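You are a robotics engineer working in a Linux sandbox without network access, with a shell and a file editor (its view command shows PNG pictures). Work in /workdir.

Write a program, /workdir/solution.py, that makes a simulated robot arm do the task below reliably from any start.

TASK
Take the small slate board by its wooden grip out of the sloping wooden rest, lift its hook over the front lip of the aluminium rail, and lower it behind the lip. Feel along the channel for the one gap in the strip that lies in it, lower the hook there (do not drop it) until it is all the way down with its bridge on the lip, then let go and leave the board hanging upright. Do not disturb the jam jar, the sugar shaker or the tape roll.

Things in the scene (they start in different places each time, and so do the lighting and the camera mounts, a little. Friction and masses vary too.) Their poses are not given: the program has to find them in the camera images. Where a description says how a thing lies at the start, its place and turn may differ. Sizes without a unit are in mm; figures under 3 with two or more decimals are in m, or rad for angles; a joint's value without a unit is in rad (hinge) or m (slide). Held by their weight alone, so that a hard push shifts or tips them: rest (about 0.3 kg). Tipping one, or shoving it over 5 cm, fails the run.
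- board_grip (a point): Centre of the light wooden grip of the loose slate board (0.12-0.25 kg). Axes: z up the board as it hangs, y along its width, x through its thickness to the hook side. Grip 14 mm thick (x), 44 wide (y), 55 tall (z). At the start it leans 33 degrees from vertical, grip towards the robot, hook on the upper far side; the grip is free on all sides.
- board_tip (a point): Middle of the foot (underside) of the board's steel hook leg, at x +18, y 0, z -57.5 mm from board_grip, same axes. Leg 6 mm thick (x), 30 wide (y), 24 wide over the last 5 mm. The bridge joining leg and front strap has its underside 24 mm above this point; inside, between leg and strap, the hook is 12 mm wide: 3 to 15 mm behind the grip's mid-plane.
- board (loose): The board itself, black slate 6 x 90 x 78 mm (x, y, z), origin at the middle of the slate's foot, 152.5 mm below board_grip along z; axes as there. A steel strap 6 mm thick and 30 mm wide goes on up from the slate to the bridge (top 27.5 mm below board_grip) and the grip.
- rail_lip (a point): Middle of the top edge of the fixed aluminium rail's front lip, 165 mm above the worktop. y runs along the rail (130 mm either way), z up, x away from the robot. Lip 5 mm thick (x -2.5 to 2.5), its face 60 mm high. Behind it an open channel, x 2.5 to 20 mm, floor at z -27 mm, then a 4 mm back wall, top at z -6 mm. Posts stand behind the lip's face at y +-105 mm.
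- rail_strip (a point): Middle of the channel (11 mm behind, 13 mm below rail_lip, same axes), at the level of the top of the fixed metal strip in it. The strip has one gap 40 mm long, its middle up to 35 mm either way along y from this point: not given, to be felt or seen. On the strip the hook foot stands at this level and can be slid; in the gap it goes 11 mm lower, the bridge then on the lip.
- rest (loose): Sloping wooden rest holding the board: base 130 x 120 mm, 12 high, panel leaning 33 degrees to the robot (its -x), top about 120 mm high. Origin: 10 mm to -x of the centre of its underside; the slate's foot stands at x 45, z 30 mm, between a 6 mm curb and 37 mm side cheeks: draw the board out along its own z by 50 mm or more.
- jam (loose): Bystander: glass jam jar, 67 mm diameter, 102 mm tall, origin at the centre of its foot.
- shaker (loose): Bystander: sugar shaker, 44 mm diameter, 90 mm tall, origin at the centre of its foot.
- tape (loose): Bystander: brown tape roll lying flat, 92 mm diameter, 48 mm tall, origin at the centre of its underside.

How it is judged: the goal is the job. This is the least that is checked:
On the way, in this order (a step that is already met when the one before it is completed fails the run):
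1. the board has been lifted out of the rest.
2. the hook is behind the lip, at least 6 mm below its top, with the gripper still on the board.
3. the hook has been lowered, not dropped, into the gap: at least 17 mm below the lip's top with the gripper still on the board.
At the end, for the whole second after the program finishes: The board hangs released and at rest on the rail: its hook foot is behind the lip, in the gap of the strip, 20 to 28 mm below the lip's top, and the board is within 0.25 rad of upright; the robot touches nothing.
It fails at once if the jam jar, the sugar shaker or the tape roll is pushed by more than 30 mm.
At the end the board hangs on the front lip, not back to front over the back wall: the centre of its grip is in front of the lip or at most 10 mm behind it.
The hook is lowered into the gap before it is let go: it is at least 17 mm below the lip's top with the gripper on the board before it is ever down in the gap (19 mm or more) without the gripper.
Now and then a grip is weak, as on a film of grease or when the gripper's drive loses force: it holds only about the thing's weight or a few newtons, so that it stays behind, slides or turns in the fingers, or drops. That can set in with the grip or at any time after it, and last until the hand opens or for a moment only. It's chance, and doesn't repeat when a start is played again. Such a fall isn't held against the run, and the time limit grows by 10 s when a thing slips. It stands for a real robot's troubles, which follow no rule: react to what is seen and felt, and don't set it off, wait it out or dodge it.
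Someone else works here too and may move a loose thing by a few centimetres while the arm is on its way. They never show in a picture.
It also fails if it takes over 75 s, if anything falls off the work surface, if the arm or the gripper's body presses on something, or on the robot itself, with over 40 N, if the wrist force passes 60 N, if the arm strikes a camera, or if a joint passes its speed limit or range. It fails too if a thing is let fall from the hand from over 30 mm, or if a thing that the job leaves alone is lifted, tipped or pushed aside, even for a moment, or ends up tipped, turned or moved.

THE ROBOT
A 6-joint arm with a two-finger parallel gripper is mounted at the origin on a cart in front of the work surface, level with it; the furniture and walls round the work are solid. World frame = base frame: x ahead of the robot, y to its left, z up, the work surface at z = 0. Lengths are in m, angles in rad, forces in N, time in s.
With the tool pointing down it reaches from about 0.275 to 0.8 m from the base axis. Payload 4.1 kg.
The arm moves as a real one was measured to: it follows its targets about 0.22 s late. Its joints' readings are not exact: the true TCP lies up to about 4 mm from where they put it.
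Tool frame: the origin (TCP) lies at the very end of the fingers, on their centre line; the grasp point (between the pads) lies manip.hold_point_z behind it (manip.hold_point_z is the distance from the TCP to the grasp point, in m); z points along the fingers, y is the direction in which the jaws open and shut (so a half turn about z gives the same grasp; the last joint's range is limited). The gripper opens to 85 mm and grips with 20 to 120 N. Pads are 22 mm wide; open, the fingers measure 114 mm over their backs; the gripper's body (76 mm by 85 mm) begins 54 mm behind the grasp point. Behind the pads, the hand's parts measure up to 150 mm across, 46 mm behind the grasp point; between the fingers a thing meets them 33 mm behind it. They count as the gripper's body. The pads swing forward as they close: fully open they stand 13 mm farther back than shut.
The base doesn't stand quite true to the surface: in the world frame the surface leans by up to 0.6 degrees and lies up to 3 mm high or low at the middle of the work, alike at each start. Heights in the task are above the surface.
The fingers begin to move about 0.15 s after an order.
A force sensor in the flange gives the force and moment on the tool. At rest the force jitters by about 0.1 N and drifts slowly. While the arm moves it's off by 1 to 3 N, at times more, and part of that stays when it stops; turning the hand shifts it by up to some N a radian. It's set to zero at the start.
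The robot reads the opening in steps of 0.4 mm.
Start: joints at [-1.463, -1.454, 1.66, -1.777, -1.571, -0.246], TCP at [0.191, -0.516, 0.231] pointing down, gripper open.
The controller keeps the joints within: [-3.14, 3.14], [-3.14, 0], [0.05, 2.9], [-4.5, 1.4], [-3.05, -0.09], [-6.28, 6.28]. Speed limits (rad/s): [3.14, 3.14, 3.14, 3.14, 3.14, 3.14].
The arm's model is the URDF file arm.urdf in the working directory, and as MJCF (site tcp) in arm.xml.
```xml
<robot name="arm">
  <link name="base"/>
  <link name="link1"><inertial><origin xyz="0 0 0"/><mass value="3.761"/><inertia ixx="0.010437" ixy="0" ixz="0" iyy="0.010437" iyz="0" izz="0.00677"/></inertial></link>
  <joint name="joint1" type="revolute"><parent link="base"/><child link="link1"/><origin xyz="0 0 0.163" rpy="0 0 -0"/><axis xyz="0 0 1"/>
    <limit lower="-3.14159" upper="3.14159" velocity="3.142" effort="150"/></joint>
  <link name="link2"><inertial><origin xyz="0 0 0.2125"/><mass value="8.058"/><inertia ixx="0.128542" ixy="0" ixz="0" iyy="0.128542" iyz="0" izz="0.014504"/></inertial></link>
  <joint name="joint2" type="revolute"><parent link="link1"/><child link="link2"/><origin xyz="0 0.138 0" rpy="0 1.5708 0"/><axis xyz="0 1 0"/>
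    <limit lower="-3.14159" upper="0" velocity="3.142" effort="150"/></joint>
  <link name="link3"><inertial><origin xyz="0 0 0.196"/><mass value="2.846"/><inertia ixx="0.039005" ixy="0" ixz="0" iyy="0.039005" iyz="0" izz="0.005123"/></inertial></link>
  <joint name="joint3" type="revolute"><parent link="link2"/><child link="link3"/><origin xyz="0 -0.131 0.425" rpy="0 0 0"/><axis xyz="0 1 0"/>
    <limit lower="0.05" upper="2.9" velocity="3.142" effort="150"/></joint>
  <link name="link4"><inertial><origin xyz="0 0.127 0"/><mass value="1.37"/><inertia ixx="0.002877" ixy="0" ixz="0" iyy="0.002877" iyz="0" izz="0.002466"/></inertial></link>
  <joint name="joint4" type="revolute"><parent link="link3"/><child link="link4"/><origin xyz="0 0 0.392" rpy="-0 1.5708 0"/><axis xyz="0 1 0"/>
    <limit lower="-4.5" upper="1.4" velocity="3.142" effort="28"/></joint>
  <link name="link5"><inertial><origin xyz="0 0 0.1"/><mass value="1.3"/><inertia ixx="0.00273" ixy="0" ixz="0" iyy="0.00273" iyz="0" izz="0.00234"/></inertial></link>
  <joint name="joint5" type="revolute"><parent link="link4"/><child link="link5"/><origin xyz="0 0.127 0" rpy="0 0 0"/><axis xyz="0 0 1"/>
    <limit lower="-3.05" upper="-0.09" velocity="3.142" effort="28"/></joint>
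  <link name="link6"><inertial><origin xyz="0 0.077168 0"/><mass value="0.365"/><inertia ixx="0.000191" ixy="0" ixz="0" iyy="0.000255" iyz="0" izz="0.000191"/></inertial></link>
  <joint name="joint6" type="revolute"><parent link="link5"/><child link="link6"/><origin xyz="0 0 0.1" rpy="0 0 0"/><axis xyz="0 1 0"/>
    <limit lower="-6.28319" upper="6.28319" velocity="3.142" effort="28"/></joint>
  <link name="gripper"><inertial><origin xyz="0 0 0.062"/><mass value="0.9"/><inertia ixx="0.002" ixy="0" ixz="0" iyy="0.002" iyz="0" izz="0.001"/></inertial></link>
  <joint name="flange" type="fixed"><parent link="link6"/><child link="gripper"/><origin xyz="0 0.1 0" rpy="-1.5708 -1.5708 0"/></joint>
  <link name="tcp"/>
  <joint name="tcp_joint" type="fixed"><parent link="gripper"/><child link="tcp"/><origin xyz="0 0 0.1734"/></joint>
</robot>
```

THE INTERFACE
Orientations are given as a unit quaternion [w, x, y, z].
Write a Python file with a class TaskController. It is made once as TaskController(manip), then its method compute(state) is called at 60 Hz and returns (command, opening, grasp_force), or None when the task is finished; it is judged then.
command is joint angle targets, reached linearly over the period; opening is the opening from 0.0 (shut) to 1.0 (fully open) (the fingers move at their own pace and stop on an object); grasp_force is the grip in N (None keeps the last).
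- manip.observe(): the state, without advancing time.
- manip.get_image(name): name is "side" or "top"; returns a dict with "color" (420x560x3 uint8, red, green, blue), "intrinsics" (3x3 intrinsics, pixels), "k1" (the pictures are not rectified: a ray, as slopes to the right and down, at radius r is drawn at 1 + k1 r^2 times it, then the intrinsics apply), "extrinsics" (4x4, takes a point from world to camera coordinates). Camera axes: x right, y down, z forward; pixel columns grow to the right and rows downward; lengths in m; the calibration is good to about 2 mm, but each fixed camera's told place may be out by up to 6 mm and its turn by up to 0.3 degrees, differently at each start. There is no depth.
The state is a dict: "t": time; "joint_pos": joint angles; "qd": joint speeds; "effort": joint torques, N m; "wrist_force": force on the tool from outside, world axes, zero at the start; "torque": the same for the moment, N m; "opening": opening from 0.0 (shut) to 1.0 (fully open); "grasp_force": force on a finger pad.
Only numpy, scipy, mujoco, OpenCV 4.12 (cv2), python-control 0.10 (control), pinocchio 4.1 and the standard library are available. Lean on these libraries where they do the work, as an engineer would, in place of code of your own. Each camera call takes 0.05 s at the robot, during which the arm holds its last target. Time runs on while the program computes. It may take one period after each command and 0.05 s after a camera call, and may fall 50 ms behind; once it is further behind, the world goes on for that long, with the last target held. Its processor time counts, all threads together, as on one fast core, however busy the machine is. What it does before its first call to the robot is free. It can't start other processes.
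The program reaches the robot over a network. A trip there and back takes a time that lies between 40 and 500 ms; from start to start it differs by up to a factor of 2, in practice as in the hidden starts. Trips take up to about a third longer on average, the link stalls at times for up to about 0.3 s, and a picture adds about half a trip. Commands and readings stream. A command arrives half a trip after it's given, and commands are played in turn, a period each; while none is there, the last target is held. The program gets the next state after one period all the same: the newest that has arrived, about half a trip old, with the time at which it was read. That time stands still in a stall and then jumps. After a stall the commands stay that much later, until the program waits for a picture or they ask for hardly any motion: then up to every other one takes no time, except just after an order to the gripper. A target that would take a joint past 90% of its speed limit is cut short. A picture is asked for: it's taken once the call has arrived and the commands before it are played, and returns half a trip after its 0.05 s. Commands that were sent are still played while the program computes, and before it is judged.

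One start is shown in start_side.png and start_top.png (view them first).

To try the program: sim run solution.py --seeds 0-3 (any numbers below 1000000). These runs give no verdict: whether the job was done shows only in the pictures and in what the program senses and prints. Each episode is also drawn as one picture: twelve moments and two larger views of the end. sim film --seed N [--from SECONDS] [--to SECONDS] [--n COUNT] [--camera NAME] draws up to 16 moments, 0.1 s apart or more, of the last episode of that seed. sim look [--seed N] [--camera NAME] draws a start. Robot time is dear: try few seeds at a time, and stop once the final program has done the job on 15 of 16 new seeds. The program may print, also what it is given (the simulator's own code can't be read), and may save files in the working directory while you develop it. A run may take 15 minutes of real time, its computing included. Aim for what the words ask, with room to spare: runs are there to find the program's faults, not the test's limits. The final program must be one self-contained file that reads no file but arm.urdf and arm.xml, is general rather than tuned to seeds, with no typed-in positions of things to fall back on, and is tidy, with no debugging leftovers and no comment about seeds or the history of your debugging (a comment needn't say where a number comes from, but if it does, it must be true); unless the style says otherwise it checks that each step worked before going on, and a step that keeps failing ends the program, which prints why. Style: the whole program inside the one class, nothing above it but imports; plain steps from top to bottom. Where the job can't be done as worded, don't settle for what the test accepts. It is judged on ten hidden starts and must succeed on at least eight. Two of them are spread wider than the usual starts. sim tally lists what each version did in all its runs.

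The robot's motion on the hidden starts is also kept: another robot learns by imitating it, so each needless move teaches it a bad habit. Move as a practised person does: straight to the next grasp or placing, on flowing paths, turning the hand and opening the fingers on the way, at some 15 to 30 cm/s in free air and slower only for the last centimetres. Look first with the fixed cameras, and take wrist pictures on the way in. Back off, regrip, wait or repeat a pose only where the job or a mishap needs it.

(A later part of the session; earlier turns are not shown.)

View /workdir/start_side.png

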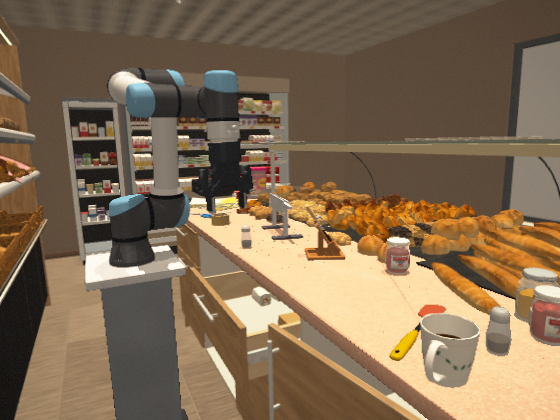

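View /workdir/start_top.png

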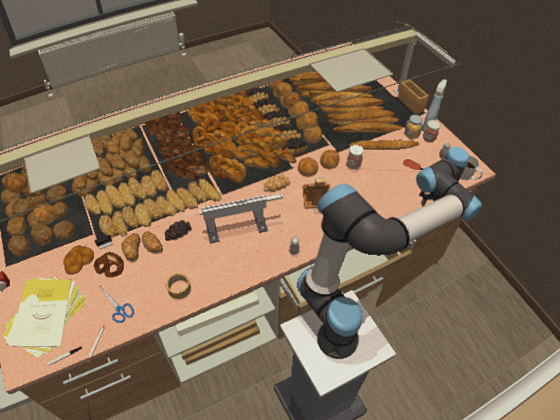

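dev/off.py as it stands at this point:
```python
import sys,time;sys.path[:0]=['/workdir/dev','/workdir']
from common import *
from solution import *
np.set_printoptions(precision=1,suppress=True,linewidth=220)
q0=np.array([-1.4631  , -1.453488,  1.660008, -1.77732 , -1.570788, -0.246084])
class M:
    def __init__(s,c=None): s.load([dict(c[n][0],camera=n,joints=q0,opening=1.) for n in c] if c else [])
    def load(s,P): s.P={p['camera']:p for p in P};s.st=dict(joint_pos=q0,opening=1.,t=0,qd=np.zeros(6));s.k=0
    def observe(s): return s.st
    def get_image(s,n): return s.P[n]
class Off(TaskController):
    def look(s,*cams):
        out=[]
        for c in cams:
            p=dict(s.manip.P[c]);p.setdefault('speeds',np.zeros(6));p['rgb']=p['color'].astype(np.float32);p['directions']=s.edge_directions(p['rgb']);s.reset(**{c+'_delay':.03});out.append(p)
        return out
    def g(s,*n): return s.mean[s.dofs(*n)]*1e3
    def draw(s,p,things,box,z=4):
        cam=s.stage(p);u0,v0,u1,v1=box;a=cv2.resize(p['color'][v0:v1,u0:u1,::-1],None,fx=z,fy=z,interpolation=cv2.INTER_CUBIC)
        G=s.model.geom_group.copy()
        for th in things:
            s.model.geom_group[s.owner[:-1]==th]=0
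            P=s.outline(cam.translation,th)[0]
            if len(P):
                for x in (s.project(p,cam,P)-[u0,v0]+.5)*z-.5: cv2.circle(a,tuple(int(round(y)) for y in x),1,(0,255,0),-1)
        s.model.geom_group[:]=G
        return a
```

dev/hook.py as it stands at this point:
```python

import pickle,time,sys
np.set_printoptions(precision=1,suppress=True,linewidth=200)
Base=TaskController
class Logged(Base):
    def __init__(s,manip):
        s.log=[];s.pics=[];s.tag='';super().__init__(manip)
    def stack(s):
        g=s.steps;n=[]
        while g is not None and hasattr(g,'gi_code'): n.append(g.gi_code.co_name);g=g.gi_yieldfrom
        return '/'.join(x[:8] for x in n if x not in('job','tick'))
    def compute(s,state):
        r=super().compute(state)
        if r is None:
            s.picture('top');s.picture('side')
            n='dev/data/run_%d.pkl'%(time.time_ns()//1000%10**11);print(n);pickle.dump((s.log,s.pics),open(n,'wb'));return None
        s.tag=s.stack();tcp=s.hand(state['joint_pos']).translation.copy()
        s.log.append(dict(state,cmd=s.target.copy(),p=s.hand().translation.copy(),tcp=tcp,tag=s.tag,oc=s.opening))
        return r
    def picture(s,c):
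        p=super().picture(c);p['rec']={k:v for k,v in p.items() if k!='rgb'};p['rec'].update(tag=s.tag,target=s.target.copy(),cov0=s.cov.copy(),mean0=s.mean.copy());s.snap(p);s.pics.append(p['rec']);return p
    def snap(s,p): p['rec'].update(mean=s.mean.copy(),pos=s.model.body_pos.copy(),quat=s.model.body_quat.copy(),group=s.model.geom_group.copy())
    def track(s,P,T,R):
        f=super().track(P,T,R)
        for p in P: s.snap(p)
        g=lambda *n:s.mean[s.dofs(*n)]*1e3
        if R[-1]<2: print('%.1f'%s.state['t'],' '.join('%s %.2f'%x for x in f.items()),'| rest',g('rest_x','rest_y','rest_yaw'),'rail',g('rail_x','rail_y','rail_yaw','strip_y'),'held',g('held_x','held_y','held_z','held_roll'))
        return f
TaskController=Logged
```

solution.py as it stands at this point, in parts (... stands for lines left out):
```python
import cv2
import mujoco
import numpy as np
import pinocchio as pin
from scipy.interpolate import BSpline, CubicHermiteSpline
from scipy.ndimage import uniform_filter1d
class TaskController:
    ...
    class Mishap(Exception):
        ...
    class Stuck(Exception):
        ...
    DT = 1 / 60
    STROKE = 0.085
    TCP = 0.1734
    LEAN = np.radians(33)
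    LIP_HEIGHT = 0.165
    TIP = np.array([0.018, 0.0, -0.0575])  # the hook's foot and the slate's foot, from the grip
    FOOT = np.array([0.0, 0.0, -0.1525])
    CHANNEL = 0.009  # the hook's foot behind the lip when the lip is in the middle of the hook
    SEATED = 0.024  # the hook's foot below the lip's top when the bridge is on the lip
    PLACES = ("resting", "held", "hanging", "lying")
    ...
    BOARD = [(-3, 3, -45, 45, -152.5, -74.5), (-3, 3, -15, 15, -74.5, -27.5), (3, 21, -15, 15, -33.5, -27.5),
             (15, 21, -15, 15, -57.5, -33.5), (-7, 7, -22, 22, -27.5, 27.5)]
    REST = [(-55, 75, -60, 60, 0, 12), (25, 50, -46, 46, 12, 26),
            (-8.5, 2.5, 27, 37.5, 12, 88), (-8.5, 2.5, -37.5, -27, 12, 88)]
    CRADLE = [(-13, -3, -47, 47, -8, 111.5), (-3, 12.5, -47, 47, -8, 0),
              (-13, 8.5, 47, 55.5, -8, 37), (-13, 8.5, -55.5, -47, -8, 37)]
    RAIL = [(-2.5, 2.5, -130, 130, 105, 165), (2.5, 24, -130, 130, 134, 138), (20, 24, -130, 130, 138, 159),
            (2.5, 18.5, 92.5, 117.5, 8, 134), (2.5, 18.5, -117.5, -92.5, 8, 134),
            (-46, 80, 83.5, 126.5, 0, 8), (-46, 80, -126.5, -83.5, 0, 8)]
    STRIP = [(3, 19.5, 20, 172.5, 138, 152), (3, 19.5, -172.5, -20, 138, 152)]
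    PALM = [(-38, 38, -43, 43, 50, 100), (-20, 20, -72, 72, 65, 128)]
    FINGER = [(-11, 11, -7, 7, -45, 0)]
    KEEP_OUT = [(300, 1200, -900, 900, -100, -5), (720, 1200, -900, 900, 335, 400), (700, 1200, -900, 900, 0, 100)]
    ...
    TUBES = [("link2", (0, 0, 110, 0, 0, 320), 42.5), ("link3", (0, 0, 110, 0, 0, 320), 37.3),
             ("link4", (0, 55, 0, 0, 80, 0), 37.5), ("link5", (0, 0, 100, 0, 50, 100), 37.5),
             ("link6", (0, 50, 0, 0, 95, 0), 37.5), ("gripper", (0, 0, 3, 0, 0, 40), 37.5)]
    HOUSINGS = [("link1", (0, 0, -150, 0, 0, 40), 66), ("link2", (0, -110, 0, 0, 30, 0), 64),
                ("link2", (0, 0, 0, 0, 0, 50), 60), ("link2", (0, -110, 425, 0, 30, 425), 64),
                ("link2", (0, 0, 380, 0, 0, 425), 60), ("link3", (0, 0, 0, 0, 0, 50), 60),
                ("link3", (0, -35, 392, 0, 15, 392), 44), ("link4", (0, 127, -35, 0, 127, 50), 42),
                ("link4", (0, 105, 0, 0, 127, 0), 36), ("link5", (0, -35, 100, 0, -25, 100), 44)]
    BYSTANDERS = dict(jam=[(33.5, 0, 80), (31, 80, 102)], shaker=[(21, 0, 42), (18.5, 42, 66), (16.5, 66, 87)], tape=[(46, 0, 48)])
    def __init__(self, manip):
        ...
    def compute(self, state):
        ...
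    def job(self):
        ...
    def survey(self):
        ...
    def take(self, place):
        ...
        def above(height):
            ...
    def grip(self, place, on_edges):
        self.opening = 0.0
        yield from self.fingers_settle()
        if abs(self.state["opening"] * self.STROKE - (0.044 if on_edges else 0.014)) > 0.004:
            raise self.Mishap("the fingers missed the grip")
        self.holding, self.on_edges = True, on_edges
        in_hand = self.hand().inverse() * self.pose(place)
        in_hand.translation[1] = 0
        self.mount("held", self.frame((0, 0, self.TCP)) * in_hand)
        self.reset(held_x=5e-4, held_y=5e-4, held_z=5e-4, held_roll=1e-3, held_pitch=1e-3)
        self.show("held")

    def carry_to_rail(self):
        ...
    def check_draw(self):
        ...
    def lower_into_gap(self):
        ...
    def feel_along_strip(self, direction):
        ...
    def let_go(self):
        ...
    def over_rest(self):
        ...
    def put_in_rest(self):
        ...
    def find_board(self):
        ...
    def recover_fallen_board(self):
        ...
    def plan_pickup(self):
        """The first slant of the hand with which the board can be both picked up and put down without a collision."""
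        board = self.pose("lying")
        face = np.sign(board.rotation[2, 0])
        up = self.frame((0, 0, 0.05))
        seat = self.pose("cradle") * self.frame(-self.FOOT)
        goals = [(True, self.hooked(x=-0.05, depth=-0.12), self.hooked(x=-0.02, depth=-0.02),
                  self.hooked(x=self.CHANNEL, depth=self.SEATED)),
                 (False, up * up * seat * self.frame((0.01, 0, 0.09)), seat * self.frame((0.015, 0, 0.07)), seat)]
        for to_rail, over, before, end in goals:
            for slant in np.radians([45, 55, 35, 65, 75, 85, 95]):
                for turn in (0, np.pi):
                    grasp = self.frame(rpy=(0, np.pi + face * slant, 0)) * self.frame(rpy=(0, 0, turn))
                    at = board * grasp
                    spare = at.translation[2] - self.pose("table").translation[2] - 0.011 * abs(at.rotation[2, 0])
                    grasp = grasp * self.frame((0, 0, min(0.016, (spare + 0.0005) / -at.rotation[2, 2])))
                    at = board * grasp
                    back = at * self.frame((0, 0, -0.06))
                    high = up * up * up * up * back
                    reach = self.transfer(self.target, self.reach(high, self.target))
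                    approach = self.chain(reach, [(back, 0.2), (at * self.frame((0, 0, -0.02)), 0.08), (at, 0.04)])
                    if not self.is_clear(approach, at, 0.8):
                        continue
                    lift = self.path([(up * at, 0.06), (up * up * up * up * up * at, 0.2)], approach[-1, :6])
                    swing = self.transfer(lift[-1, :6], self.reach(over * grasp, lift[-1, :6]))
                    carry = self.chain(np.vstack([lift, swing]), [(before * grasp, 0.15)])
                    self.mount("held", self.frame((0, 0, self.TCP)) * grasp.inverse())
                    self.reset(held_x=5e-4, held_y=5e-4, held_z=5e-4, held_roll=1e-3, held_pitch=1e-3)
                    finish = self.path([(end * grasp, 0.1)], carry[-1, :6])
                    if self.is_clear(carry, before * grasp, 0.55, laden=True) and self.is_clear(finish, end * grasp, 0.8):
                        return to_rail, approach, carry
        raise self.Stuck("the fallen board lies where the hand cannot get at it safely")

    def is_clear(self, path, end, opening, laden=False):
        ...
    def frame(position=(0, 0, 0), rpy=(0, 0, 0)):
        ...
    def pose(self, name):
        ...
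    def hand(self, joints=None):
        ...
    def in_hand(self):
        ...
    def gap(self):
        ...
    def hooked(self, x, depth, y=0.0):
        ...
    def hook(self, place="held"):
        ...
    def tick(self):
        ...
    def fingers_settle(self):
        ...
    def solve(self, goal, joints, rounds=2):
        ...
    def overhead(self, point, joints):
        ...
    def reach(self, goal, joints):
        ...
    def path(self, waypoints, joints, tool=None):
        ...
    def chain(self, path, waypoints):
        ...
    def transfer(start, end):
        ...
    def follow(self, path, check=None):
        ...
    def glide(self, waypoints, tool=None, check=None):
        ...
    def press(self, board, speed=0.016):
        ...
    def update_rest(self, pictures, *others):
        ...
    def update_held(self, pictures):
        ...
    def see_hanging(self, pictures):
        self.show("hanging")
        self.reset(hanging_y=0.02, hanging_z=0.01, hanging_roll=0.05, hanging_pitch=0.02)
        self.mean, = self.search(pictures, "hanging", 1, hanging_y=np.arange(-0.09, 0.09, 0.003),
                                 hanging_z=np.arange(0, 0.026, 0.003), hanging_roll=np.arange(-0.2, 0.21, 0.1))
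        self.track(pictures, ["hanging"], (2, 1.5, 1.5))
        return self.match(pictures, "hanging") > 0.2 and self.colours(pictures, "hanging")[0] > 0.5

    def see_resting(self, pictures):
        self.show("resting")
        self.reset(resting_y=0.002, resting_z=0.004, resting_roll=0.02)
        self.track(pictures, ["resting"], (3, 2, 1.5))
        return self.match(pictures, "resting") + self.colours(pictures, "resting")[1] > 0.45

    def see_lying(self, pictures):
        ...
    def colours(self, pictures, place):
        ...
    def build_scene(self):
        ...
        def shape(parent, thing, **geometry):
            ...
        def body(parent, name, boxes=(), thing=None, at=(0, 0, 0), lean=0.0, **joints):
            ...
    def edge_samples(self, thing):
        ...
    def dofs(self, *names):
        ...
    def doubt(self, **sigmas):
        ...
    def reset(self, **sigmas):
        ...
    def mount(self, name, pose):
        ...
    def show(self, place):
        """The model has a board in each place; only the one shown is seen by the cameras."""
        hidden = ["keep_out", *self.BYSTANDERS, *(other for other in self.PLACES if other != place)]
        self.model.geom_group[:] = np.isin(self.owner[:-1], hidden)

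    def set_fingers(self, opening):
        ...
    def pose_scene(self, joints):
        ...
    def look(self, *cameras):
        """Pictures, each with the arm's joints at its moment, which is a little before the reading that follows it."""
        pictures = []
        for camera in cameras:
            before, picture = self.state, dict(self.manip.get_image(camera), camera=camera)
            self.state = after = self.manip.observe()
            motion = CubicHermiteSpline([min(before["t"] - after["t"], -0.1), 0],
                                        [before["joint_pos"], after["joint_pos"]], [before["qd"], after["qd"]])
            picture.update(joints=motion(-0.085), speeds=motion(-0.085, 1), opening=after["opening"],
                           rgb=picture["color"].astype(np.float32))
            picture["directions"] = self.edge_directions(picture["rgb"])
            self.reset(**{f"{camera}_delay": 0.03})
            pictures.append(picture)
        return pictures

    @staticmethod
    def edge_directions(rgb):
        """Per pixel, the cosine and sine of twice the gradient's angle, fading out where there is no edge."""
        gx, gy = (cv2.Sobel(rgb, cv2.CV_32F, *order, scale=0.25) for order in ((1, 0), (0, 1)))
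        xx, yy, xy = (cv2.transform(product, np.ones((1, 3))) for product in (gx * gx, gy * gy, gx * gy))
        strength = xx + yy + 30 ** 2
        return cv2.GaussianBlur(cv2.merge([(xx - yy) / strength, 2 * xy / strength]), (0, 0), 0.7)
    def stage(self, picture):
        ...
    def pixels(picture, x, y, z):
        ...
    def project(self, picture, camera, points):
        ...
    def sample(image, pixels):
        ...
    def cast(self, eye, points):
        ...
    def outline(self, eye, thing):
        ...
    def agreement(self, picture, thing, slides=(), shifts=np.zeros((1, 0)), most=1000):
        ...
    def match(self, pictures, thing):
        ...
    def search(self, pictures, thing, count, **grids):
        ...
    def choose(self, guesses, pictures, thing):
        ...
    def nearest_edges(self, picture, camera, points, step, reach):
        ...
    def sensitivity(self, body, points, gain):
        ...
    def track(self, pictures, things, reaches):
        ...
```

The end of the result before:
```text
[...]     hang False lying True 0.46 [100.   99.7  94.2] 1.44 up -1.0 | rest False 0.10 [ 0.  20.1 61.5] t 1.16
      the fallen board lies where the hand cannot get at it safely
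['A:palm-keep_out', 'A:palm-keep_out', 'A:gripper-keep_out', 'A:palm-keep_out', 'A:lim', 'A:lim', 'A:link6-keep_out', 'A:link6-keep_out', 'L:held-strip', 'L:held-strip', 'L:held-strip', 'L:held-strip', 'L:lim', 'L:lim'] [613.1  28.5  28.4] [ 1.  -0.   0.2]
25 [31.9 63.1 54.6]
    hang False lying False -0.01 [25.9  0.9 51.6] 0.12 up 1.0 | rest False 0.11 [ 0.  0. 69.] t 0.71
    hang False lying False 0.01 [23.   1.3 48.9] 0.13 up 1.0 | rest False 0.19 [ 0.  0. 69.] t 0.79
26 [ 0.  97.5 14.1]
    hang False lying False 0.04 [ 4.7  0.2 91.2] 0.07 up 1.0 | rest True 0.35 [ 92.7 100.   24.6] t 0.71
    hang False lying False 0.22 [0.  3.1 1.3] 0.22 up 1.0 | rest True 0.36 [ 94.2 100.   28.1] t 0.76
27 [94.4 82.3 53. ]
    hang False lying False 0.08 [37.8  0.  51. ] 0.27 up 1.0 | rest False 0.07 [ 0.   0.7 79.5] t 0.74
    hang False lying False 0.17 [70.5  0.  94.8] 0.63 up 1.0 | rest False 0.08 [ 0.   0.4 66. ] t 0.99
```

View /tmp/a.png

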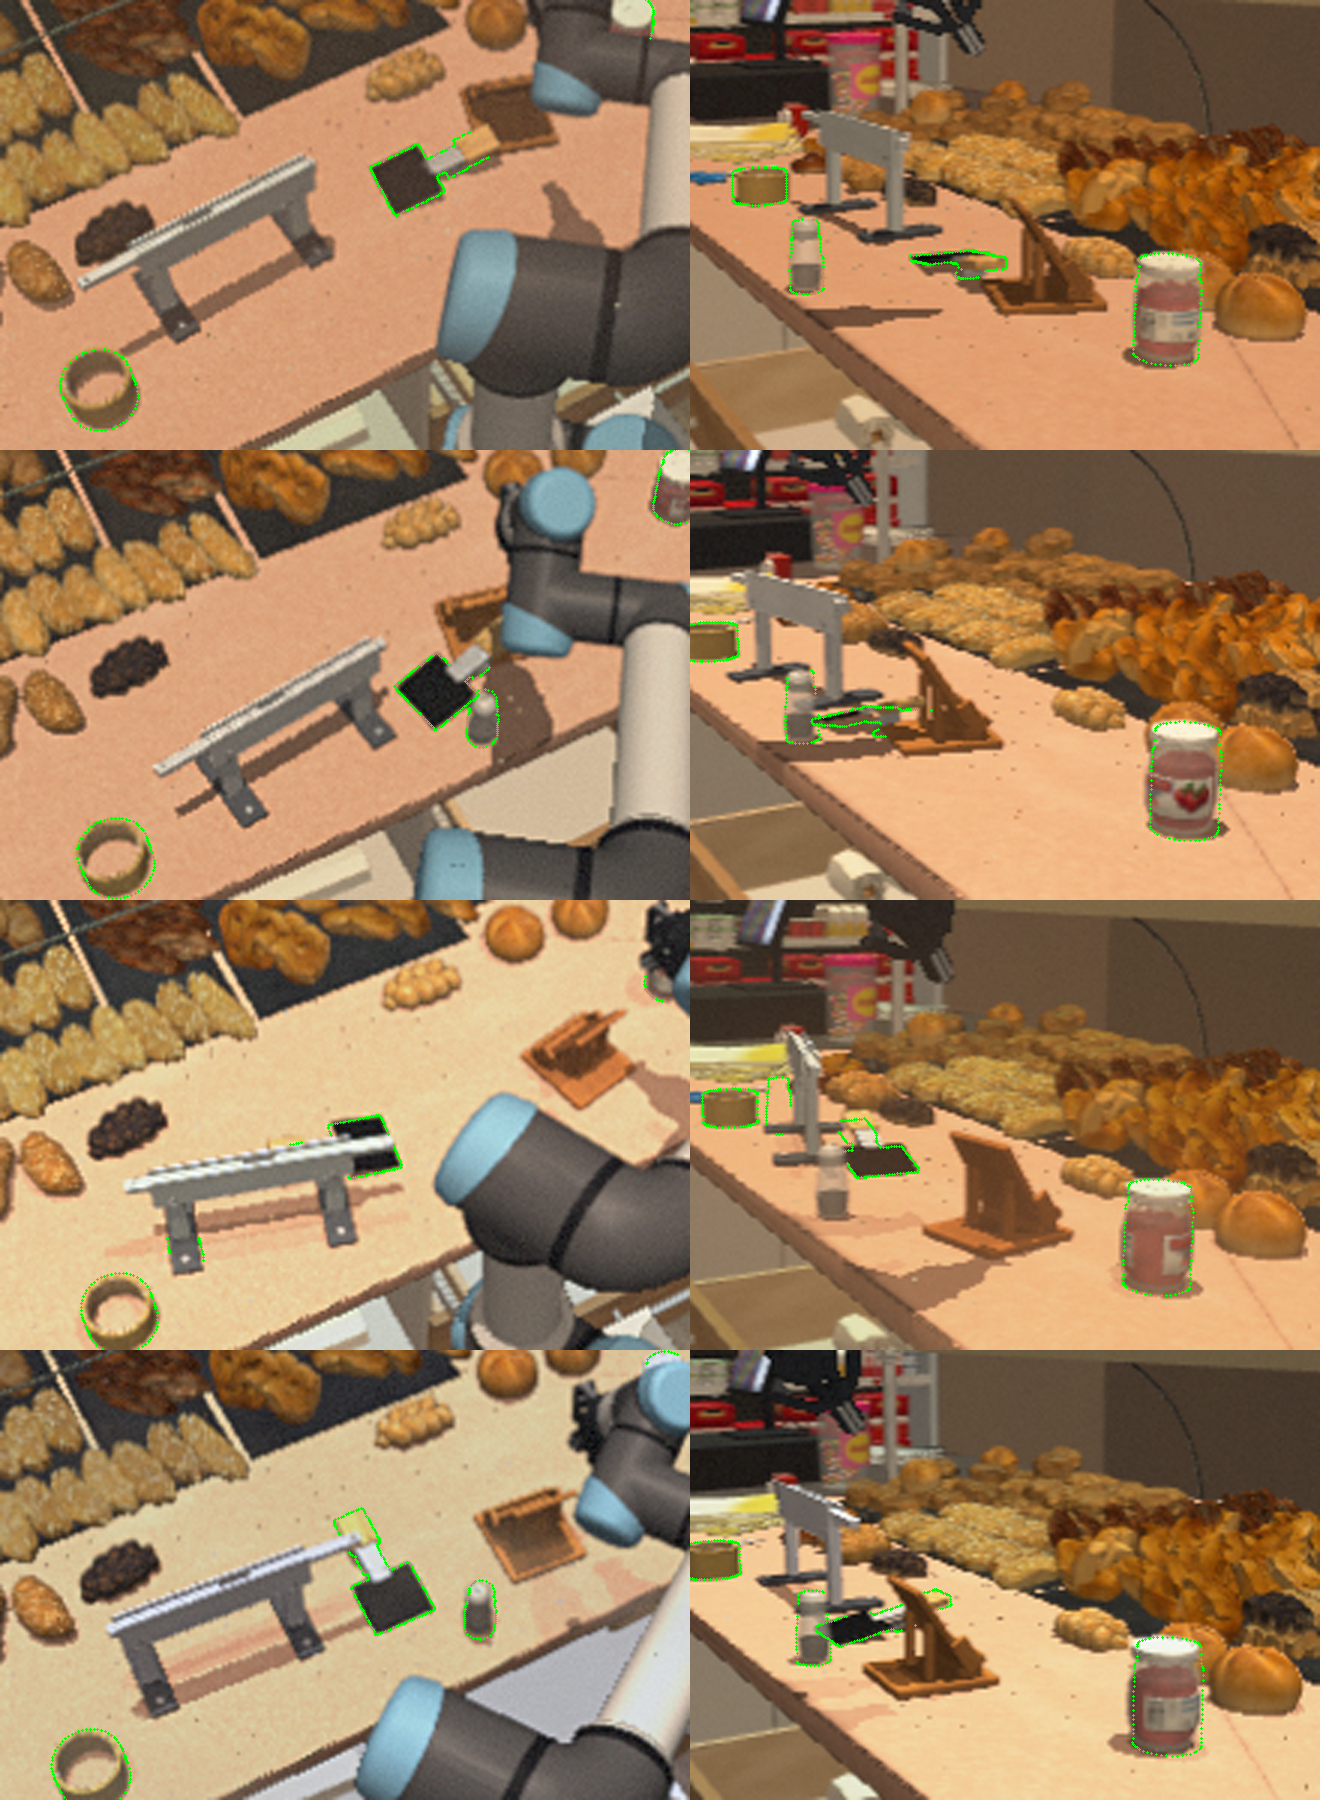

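```bash
cd /workdir; python3 - <<'E'
s=open('solution.py').read()
s=s.replace('''return self.match(pictures, "resting") + self.colours(pictures, "resting")[1] > 0.45''','''return self.match(pictures, "resting") > 0.08 and self.colours(pictures, "resting")[1] > 0.4''')
s=s.replace('''hidden = ["keep_out", *self.BYSTANDERS, *(other''','''hidden = ["keep_out", *(other''')
open('solution.py','w').write(s)
E
cat > dev/hook.py <<'E'

import pickle,time,sys
np.set_printoptions(precision=1,suppress=True,linewidth=200)
Base=TaskController
class Logged(Base):
    def __init__(s,manip):
        s.log=[];s.pics=[];s.tag='';super().__init__(manip)
    def stack(s):
        g=s.steps;n=[]
        while g is not None and hasattr(g,'gi_code'): n.append(g.gi_code.co_name);g=g.gi_yieldfrom
        return '/'.join(x[:8] for x in n if x not in('job','tick','follow'))
    def g(s,*n): return s.mean[s.dofs(*n)]*1e3
    def say(s,*a): print('%5.1f'%s.state['t'],*a)
    def compute(s,state):
        r=super().compute(state)
        if r is None:
            w=[l['t'] for l in s.log if l['hold'] and l['grasp_force']<30]
            if w: print('WEAK %.1f-%.1f'%(w[0],w[-1]),len(w))
            n='dev/data/run_%d.pkl'%(time.time_ns()//1000%10**11);print(n);pickle.dump((s.log,s.pics),open(n,'wb'));return None
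        s.tag=s.stack();tcp=s.hand(state['joint_pos']).translation.copy()
        s.log.append(dict(state,cmd=s.target.copy(),p=s.hand().translation.copy(),tcp=tcp,tag=s.tag,oc=s.opening,hold=s.holding))
        return r
    def look(s,*c):
        P=super().look(*c)
        for p in P:
            p['rec']={k:v for k,v in p.items() if k not in('rgb','directions')};p['rec'].update(t=s.state['t'],tag=s.tag,target=s.target.copy(),cov0=s.cov.copy(),mean0=s.mean.copy(),pos0=s.model.body_pos.copy(),quat0=s.model.body_quat.copy(),on_edges=s.on_edges);s.pics.append(p['rec'])
        return P
    def survey(s):
        super().survey();s.say('rest',s.g('rest_x','rest_y','rest_yaw'),'rail',s.g('rail_x','rail_y','rail_yaw','strip_y'))
    def update_rest(s,P,*o):
        a=s.g('rest_x','rest_y','rest_yaw');super().update_rest(P,*o);s.say('rest moved',s.g('rest_x','rest_y','rest_yaw')-a,'m %.2f'%s.match(P,'rest'));s.hand()
    def update_held(s,P):
        super().update_held(P);s.say('held',s.g('held_x','held_y','held_z','held_roll','held_pitch'),'m %.2f'%s.match(P,'held'),'hook',s.hook()*1e3)
    def press(s,*a,**k):
        r=yield from super().press(*a,**k);s.say('press',r,s.hook()*1e3);return r
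    def feel_along_strip(s,d):
        yield from super().feel_along_strip(d);s.say('felt',s.hook()*1e3)
    def see_hanging(s,P):
        r=super().see_hanging(P);s.say('hanging',r,'m %.2f'%s.match(P,'hanging'),s.colours(P,'hanging')*100,s.hook('hanging')*1e3,s.g('hanging_roll','hanging_pitch'));return r
    def find_board(s):
        r=yield from super().find_board()
        if r!='hanging': s.say('found',r,s.pose(r).translation*1e3,s.pose(r).rotation[2,0].round(2),s.pose(r).rotation[:,2])
        return r
TaskController=Logged
E
cat > dev/go.sh <<'E'
#!/bin/bash
# usage: go.sh seeds [extra.py ...]
cd /workdir; s=$1; shift
cat solution.py dev/hook.py "$@" > dev/trial.py
sim run dev/trial.py --seeds $s | sed -e 's/(forces smoothed.*limit)//' | grep -v -e 'printed:' -e drawn | tee -a dev/all.log
E
chmod +x dev/go.sh; dev/go.sh 28-35
```

```text
seed 28: ran (14.21 s, 0.57 s of it while the program computed)
  peaks : {'wrist_N': 12.63, 'joint_speed': 0.41}
      0.3 rest [ 600.4  -91.  -112.1] rail [456.6 162.3 192.3 -32.3]
      3.4 rest moved [-0.4 -0.2 -9.8] m 0.63
      7.9 held [ 0.3 -3.1  0.8 17.5 -0.2] m 0.54 hook [  7.9 -28.1 -44.4]
     11.2 press True [ 9.5 -0.1 22.1]
     12.8 hanging True m 0.47 [100.  100.   14.3] [11.3  1.8 23.6] [ -9.6 -22.1]
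    The board hangs in the gap.
    dev/data/run_17626799608.pkl
seed 29: ran (14.47 s, 0.68 s of it while the program computed)
  peaks : {'wrist_N': 23.12, 'joint_speed': 0.28}
      0.2 rest [ 513.2 -294.8 -232.1] rail [494.2  73.1  70.4  26.4]
      2.8 rest moved [ 0.8  0.8 -4.5] m 0.60
      7.6 held [ 0.1 -0.4  0.8  7.6 -0.1] m 0.54 hook [  6.9 -26.9 -44.5]
     11.5 press True [ 9.9 -0.1 22.3]
     13.0 hanging True m 0.44 [100.   99.5  16.7] [11.1  1.  23.9] [  8.5 -19.8]
    The board hangs in the gap.
    dev/data/run_17637097704.pkl
seed 30: ran (14.57 s, 0.86 s of it while the program computed)
  peaks : {'wrist_N': 17.04, 'joint_speed': 0.28}
      0.4 rest [ 495.4 -295.2 -247.1] rail [448.1  98.   88.8  -9. ]
      3.1 rest moved [-0.9 -2.6  9.3] m 0.61
      8.1 held [ 0.1 -0.6  0.7 20.6 -0.1] m 0.53 hook [  7.3 -25.5 -43.9]
     11.4 press True [ 9.8 -0.1 21.1]
     13.1 hanging True m 0.35 [100.   97.8  23.7] [11.5  0.7 25.3] [ -0.7 -26. ]
    The board hangs in the gap.
    dev/data/run_17635567862.pkl
seed 31: ran (14.27 s, 0.48 s of it while the program computed)
  peaks : {'wrist_N': 24.66, 'joint_speed': 0.28}
      0.2 rest [ 511.6 -201.4  285.9] rail [491.7 138.7 289.8 -22.2]
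      2.7 rest moved [1.6 2.2 4.4] m 0.54
      7.4 held [ 0.1 -1.4  0.4 14.7 -0.1] m 0.48 hook [  6.5 -28.3 -43.8]
     11.2 press True [ 9.6 -0.2 22.8]
     12.9 hanging True m 0.40 [100.   99.   13.7] [11.  -0.9 23.2] [ 15.1 -17.7]
    The board hangs in the gap.
    dev/data/run_17626487228.pkl
seed 32: ran (14.27 s, 0.63 s of it while the program computed)
  peaks : {'wrist_N': 12.18, 'joint_speed': 0.35}
      0.3 rest [ 554.7 -245.9 -478.4] rail [516.5  59.6  24.9  28.6]
      3.2 rest moved [ 0.3 -0.5  2.4] m 0.62
      8.0 held [ 0.1 -1.8  0.2 18.8 -0.1] m 0.52 hook [  7.1 -26.7 -43.7]
     11.3 press True [ 9.5 -0.  22.3]
     12.9 hanging True m 0.42 [100.   96.2   1.1] [10.9  1.2 23.9] [ 21.9 -16.5]
    The board hangs in the gap.
    dev/data/run_17692964152.pkl
seed 33: ran (24.96 s, 0.85 s of it while the program computed)
  peaks : {'wrist_N': 32.1, 'joint_speed': 0.3}
      0.3 rest [ 616.2 -194.1  213.6] rail [ 466.4  123.7 -267.5  -11.7]
      3.3 rest moved [ 0.4 -0.1  6.4] m 0.62
      8.4 held [ 0.2  1.5  2.8 10.  -0.1] m 0.51 hook [  7.6 -24.7 -46.4]
     11.5 press True [ 9.8  0.2 20.1]
     11.8 held [ 0.2 -0.   4.  24.5 -0.1] m 0.46 hook [ 9.5 -0.6 19. ]
     12.3 press True [ 9.9 -0.8 19. ]
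     13.5 felt [10.   4.3 18.8]
     13.9 press True [10.6  2.2 19.1]
     14.3 held [ 0.2  0.5  3.6 22.2 -0. ] m 0.47 hook [10.4  2.1 19.6]
     14.8 press True [10.9  2.2 19.6]
     16.1 felt [10.7 -5.5 19.5]
     16.6 press True [11.5 -3.1 19.7]
     17.0 held [ 0.2  2.8  4.  -1.6 -0. ] m 0.46 hook [11.3 -1.7 19.3]
     17.5 press True [11.6 -1.1 19.4]
     18.9 felt [11.8  5.8 19.2]
     19.3 press True [12.   3.8 19.4]
     19.6 held [ 0.2  0.6  3.8 20.9  0. ] m 0.45 hook [11.8  2.6 19.8]
     20.1 press True [12.   2.1 19.8]
     21.5 felt [11.9 -5.3 19.6]
     22.0 press True [12.2 -3.1 19.8]
    Mishap: the hook will not go down into the gap.
     23.6 hanging True m 0.40 [100.  100.   18.8] [10.8 -1.9 22.9] [-10.4 -14.3]
    The board hangs in the gap.
    dev/data/run_17713251297.pkl
seed 34: ran (14.17 s, 0.47 s of it while the program computed)
  peaks : {'wrist_N': 10.18, 'joint_speed': 0.28}
      0.3 rest [ 495.4 -184.  -195.2] rail [578.6 211.5 104.  -23.4]
      3.1 rest moved [-0.1 -0.2 -0.4] m 0.58
      7.9 held [ 0.1 -2.6 -0.1 17.5 -0.1] m 0.52 hook [  7.3 -27.8 -42.7]
     11.2 press True [ 9.5  0.  22.4]
     12.8 hanging True m 0.37 [100.   88.9   4.8] [10.7  0.5 23.4] [  9.3 -11.5]
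    The board hangs in the gap.
    dev/data/run_17693484168.pkl
seed 35: ran (14.98 s, 0.5 s of it while the program computed)
  peaks : {'wrist_N': 11.88, 'joint_speed': 0.33}
      0.3 rest [ 596.9 -175.2  374.6] rail [ 583.5  212.8 -201.9   -9.8]
      3.3 rest moved [  0.5   0.  -10.6] m 0.58
      8.6 held [ 0.  -0.1  1.9 23.9 -0. ] m 0.52 hook [  7.4 -25.1 -44.6]
     12.0 press True [ 9.5  0.2 21.9]
     13.6 hanging True m 0.40 [100.   99.1  19.3] [10.8  1.  24. ] [  1.2 -14.3]
    The board hangs in the gap.
    dev/data/run_17692957539.pkl
8 run
```

```bash
cd /workdir; cat > /tmp/z.py <<'E'
import sys;sys.path.insert(0,'/workdir/dev')
from off import *
R=[]
for f in ('17713251297','17635567862'):
    L,P=pickle.load(open('dev/data/run_%s.pkl'%f,'rb'));m=M();v=Off(m);row=[]
    for k,place in ((4,'held'),(len(P)-2,'hanging')):
        p=P[k];v.mean=p['mean0'].copy();v.cov=p['cov0'].copy();v.model.body_pos[:]=p['pos0'];v.model.body_quat[:]=p['quat0'];v.show(place);m.load(P[k:k+2]);v.target=p['target']
        pics=v.look('side','top');(v.update_held if place=='held' else v.see_hanging)(pics)
        print(v.g('held_z','side_delay','top_delay'),v.mean[:6]*1e3,v.g('table_z','table_roll','table_pitch'))
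        for q in pics:
            cam=v.stage(q);c=v.project(q,cam,v.pose(place).act(np.array([0,0,-.07]))[None])[0].astype(int)
            a=v.draw(q,[place,'rail'],(c[0]-24,c[1]-32,c[0]+24,c[1]+32),10);row.append((255*(a/255.)**.75).astype(np.uint8))
    R.append(np.hstack(row))
cv2.imwrite('/tmp/a.png',np.vstack(R))
E
OMP_NUM_THREADS=1 python3 /tmp/z.py
```

View /tmp/a.png

```text
[ 2.8 -0.6 -3.5] [-1.8  0.9 -0.  -0.8 -0.4  0.1] [-1.6  2.   1.2]
[3.7 0.  0. ] [-2.1  2.2 -0.1 -0.4 -0.1 -0.3] [-1.5  1.4  0.7]
[ 0.7 18.  -4.4] [-0.1  0.4 -0.2 -0.7  0.2  0.2] [-0.9  0.7 -2. ]
[0.6 0.  0. ] [-0.1  0.4 -0.2 -0.7  0.2  0.2] [-0.9  0.8 -2.7]
```

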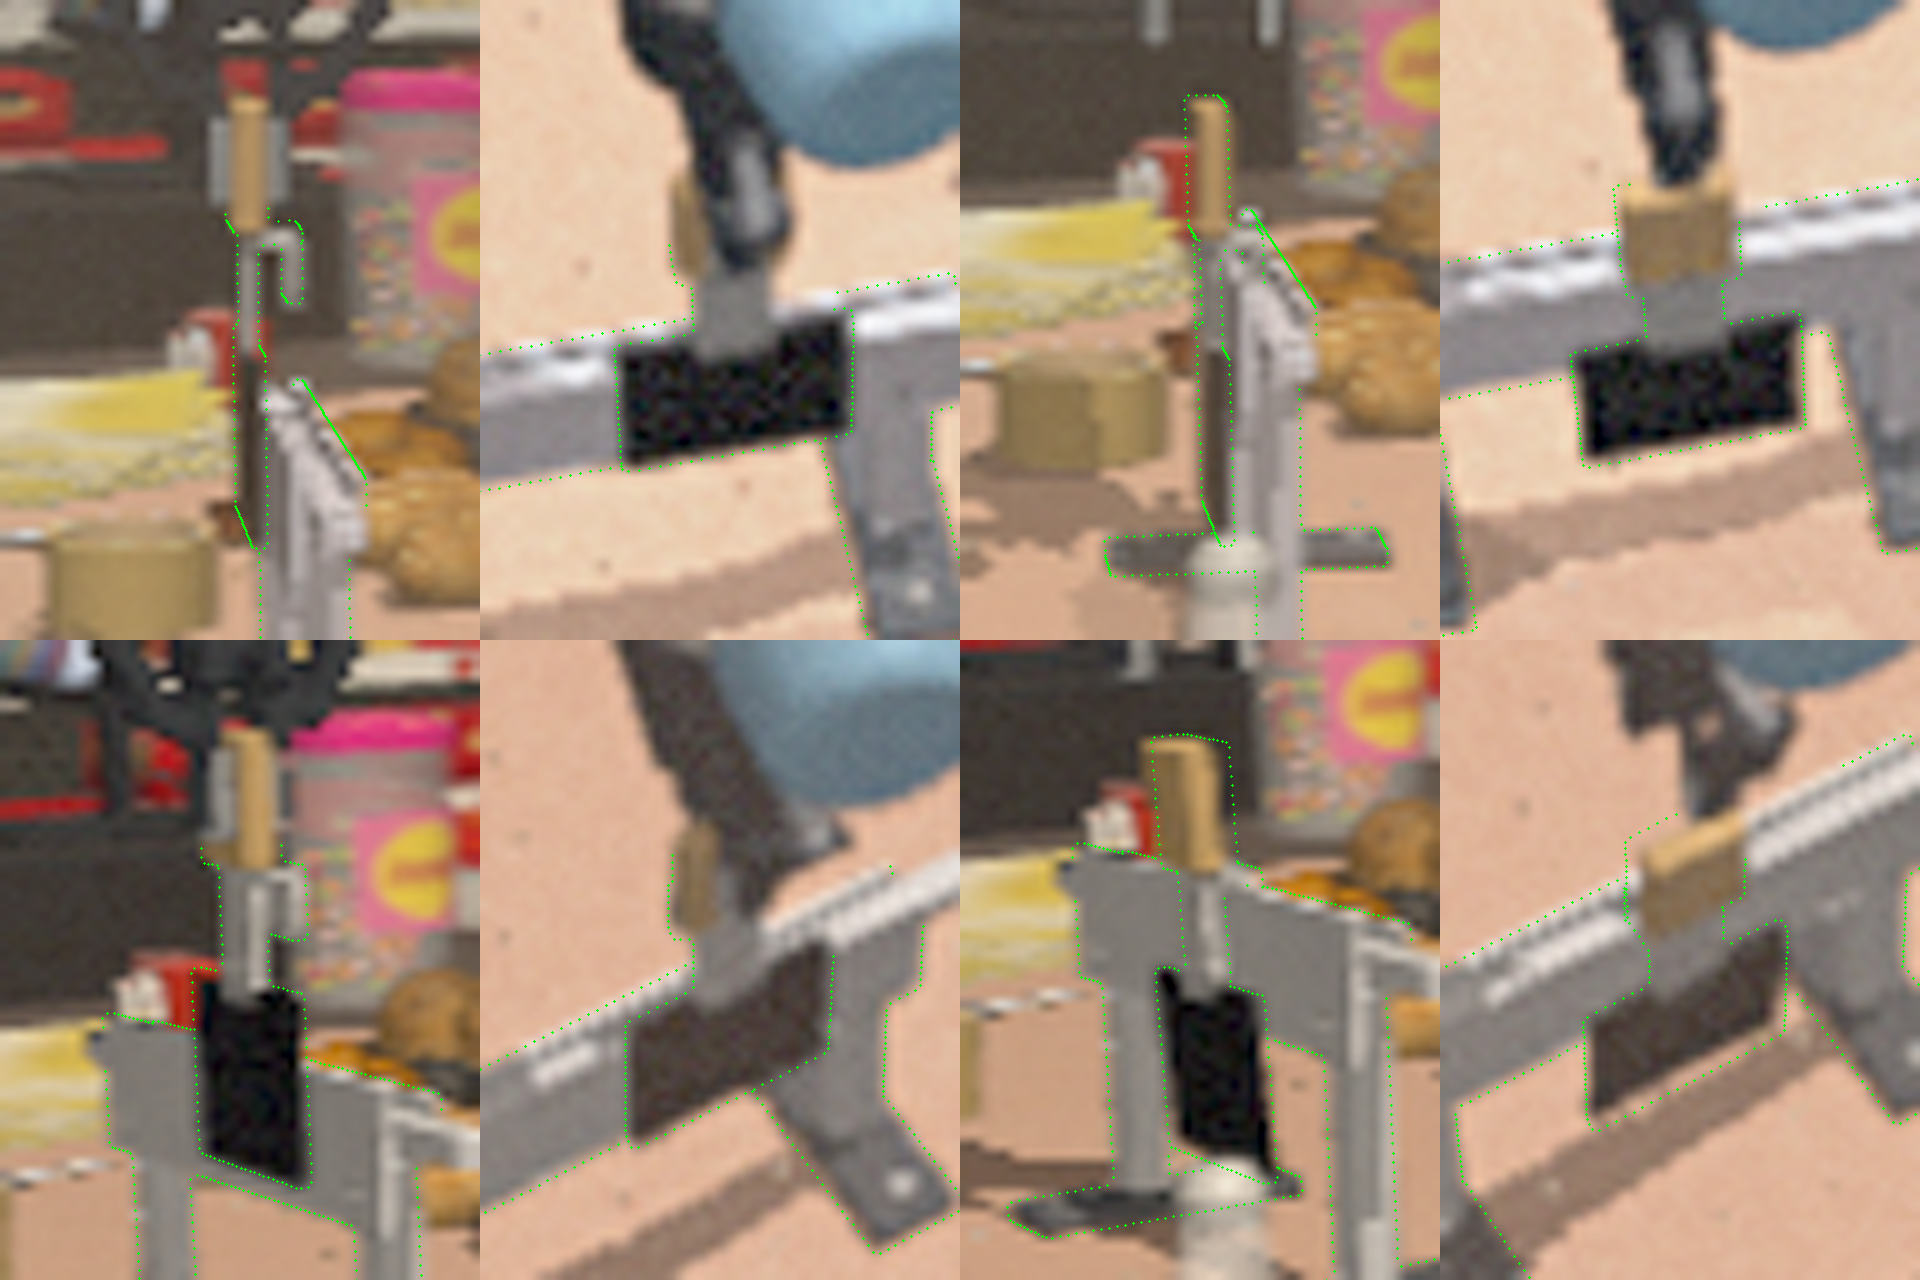

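```bash
cd /workdir; cat > /tmp/z.py <<'E'
import sys,re;sys.path.insert(0,'/workdir/dev')
from off import *
fs=re.findall(r'dev/data/run_\d+.pkl',open('dev/all.log').read())[:8]
D=[pickle.load(open(f,'rb')) for f in fs]
class O(Off):
    def nearest_edges(self, picture, camera, points, step, reach):
        start = self.project(picture, camera, points)
        across = self.project(picture, camera, points + step) - start
        shifts = np.arange(-reach - 0.75, reach + 0.8, 0.25, dtype=np.float32)
        W=start[:, None] + shifts[:, None] * across[:, None]
        if 'lin' not in picture: picture['lin']=255*(picture['rgb']/255)**self.G
        profile = cv2.remap(picture["lin"], W, None, cv2.INTER_LINEAR)
        contrast = np.linalg.norm(profile[:, 6:] - profile[:, :-6], axis=2) + 0.1
        shifts = shifts[3:-3]
        peak = shifts[(contrast * np.exp(-0.5 * (shifts / reach) ** 2)).argmax(1)]
        near = contrast ** 3 * np.exp(-0.5 * ((shifts - peak[:, None]) / 0.8) ** 2)
        near /= near.sum(1, keepdims=True)
        return near @ shifts+self.B, np.minimum((near * contrast).sum(1) / 40, 1)
for G,B in((1,0),(1.6,0),(2.2,0),(1,.25)):
    out=[];ms={}
    for L,P in D:
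        m=M();m.load(P[:2]);v=O(m);v.G=G;v.B=B;v.survey();m.load(P[2:4]);pr=v.look('top','side');v.update_rest(pr,'resting')
        l=[l for l in L if l['hold']][0];v.target=l['cmd'];ih=v.hand().inverse()*v.pose('resting');ih.translation[1]=0;v.mount('held',v.frame((0,0,v.TCP))*ih);v.reset(held_x=5e-4, held_y=5e-4, held_z=5e-4, held_roll=1e-3, held_pitch=1e-3);v.show('held')
        c=[l for l in L if 'press' in l['tag']];k=next(i for i in range(30,len(c)) if c[i]['wrist_force'][2]-c[i-25]['wrist_force'][2]>3);v.state=c[k];blind=v.hook()[2]*1e3
        m.load(P[4:6]);ph=v.look('side','top');v.update_held(ph);out.append([blind,*v.hook()*1e3,*v.g('held_roll')])
        for pics,th in((ph,'held'),(ph,'rail'),(pr,'rest'),(ph,'arm')):
            for q in pics:
                cam=v.stage(q);pts,n,_=v.outline(cam.translation,th)
                if len(pts)<5: continue
                px=np.linalg.norm(pts-cam.translation,axis=1,keepdims=True)/q['intrinsics'][0,0];mm,s=v.nearest_edges(q,cam,pts,n*px,1.5);ms.setdefault(th+q['camera'],[]).extend(mm[s>.9])
    out=np.array(out);print(G,B,'blind,x,y,depth,roll',out.mean(0),out.std(0),{k:round(float(np.median(x)),2) for k,x in ms.items()})
E
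OMP_NUM_THREADS=1 python3 /tmp/z.py
```

```text
1 0 blind,x,y,depth,roll [23.1  8.9 -0.  21.7 16.8] [0.6 0.  0.1 0.8 4.6] {'heldside': -0.14, 'heldtop': -0.25, 'railside': -0.02, 'railtop': -0.29, 'resttop': -0.13, 'restside': -0.08, 'armside': 0.08, 'armtop': -0.08}
1.6 0 blind,x,y,depth,roll [23.   9.1  0.2 22.2 13.6] [0.5 0.2 0.2 0.8 4.7] {'heldside': -0.08, 'heldtop': -0.14, 'railside': -0.01, 'railtop': -0.26, 'resttop': -0.08, 'restside': -0.04, 'armside': 0.08, 'armtop': -0.1}
2.2 0 blind,x,y,depth,roll [22.9  9.4  0.1 22.6 12.8] [0.5 0.2 0.5 0.9 7.5] {'heldside': -0.03, 'heldtop': -0.04, 'railside': 0.01, 'railtop': -0.23, 'resttop': -0.03, 'restside': -0.02, 'armside': 0.1, 'armtop': -0.09}
1 0.25 blind,x,y,depth,roll [23.1  9.7  1.1 23.   7. ] [0.3 0.5 0.5 0.4 5. ] {'heldside': 0.01, 'heldtop': -0.09, 'railside': 0.2, 'railtop': -0.09, 'resttop': 0.01, 'restside': 0.06, 'armside': 0.28, 'armtop': 0.11}
```

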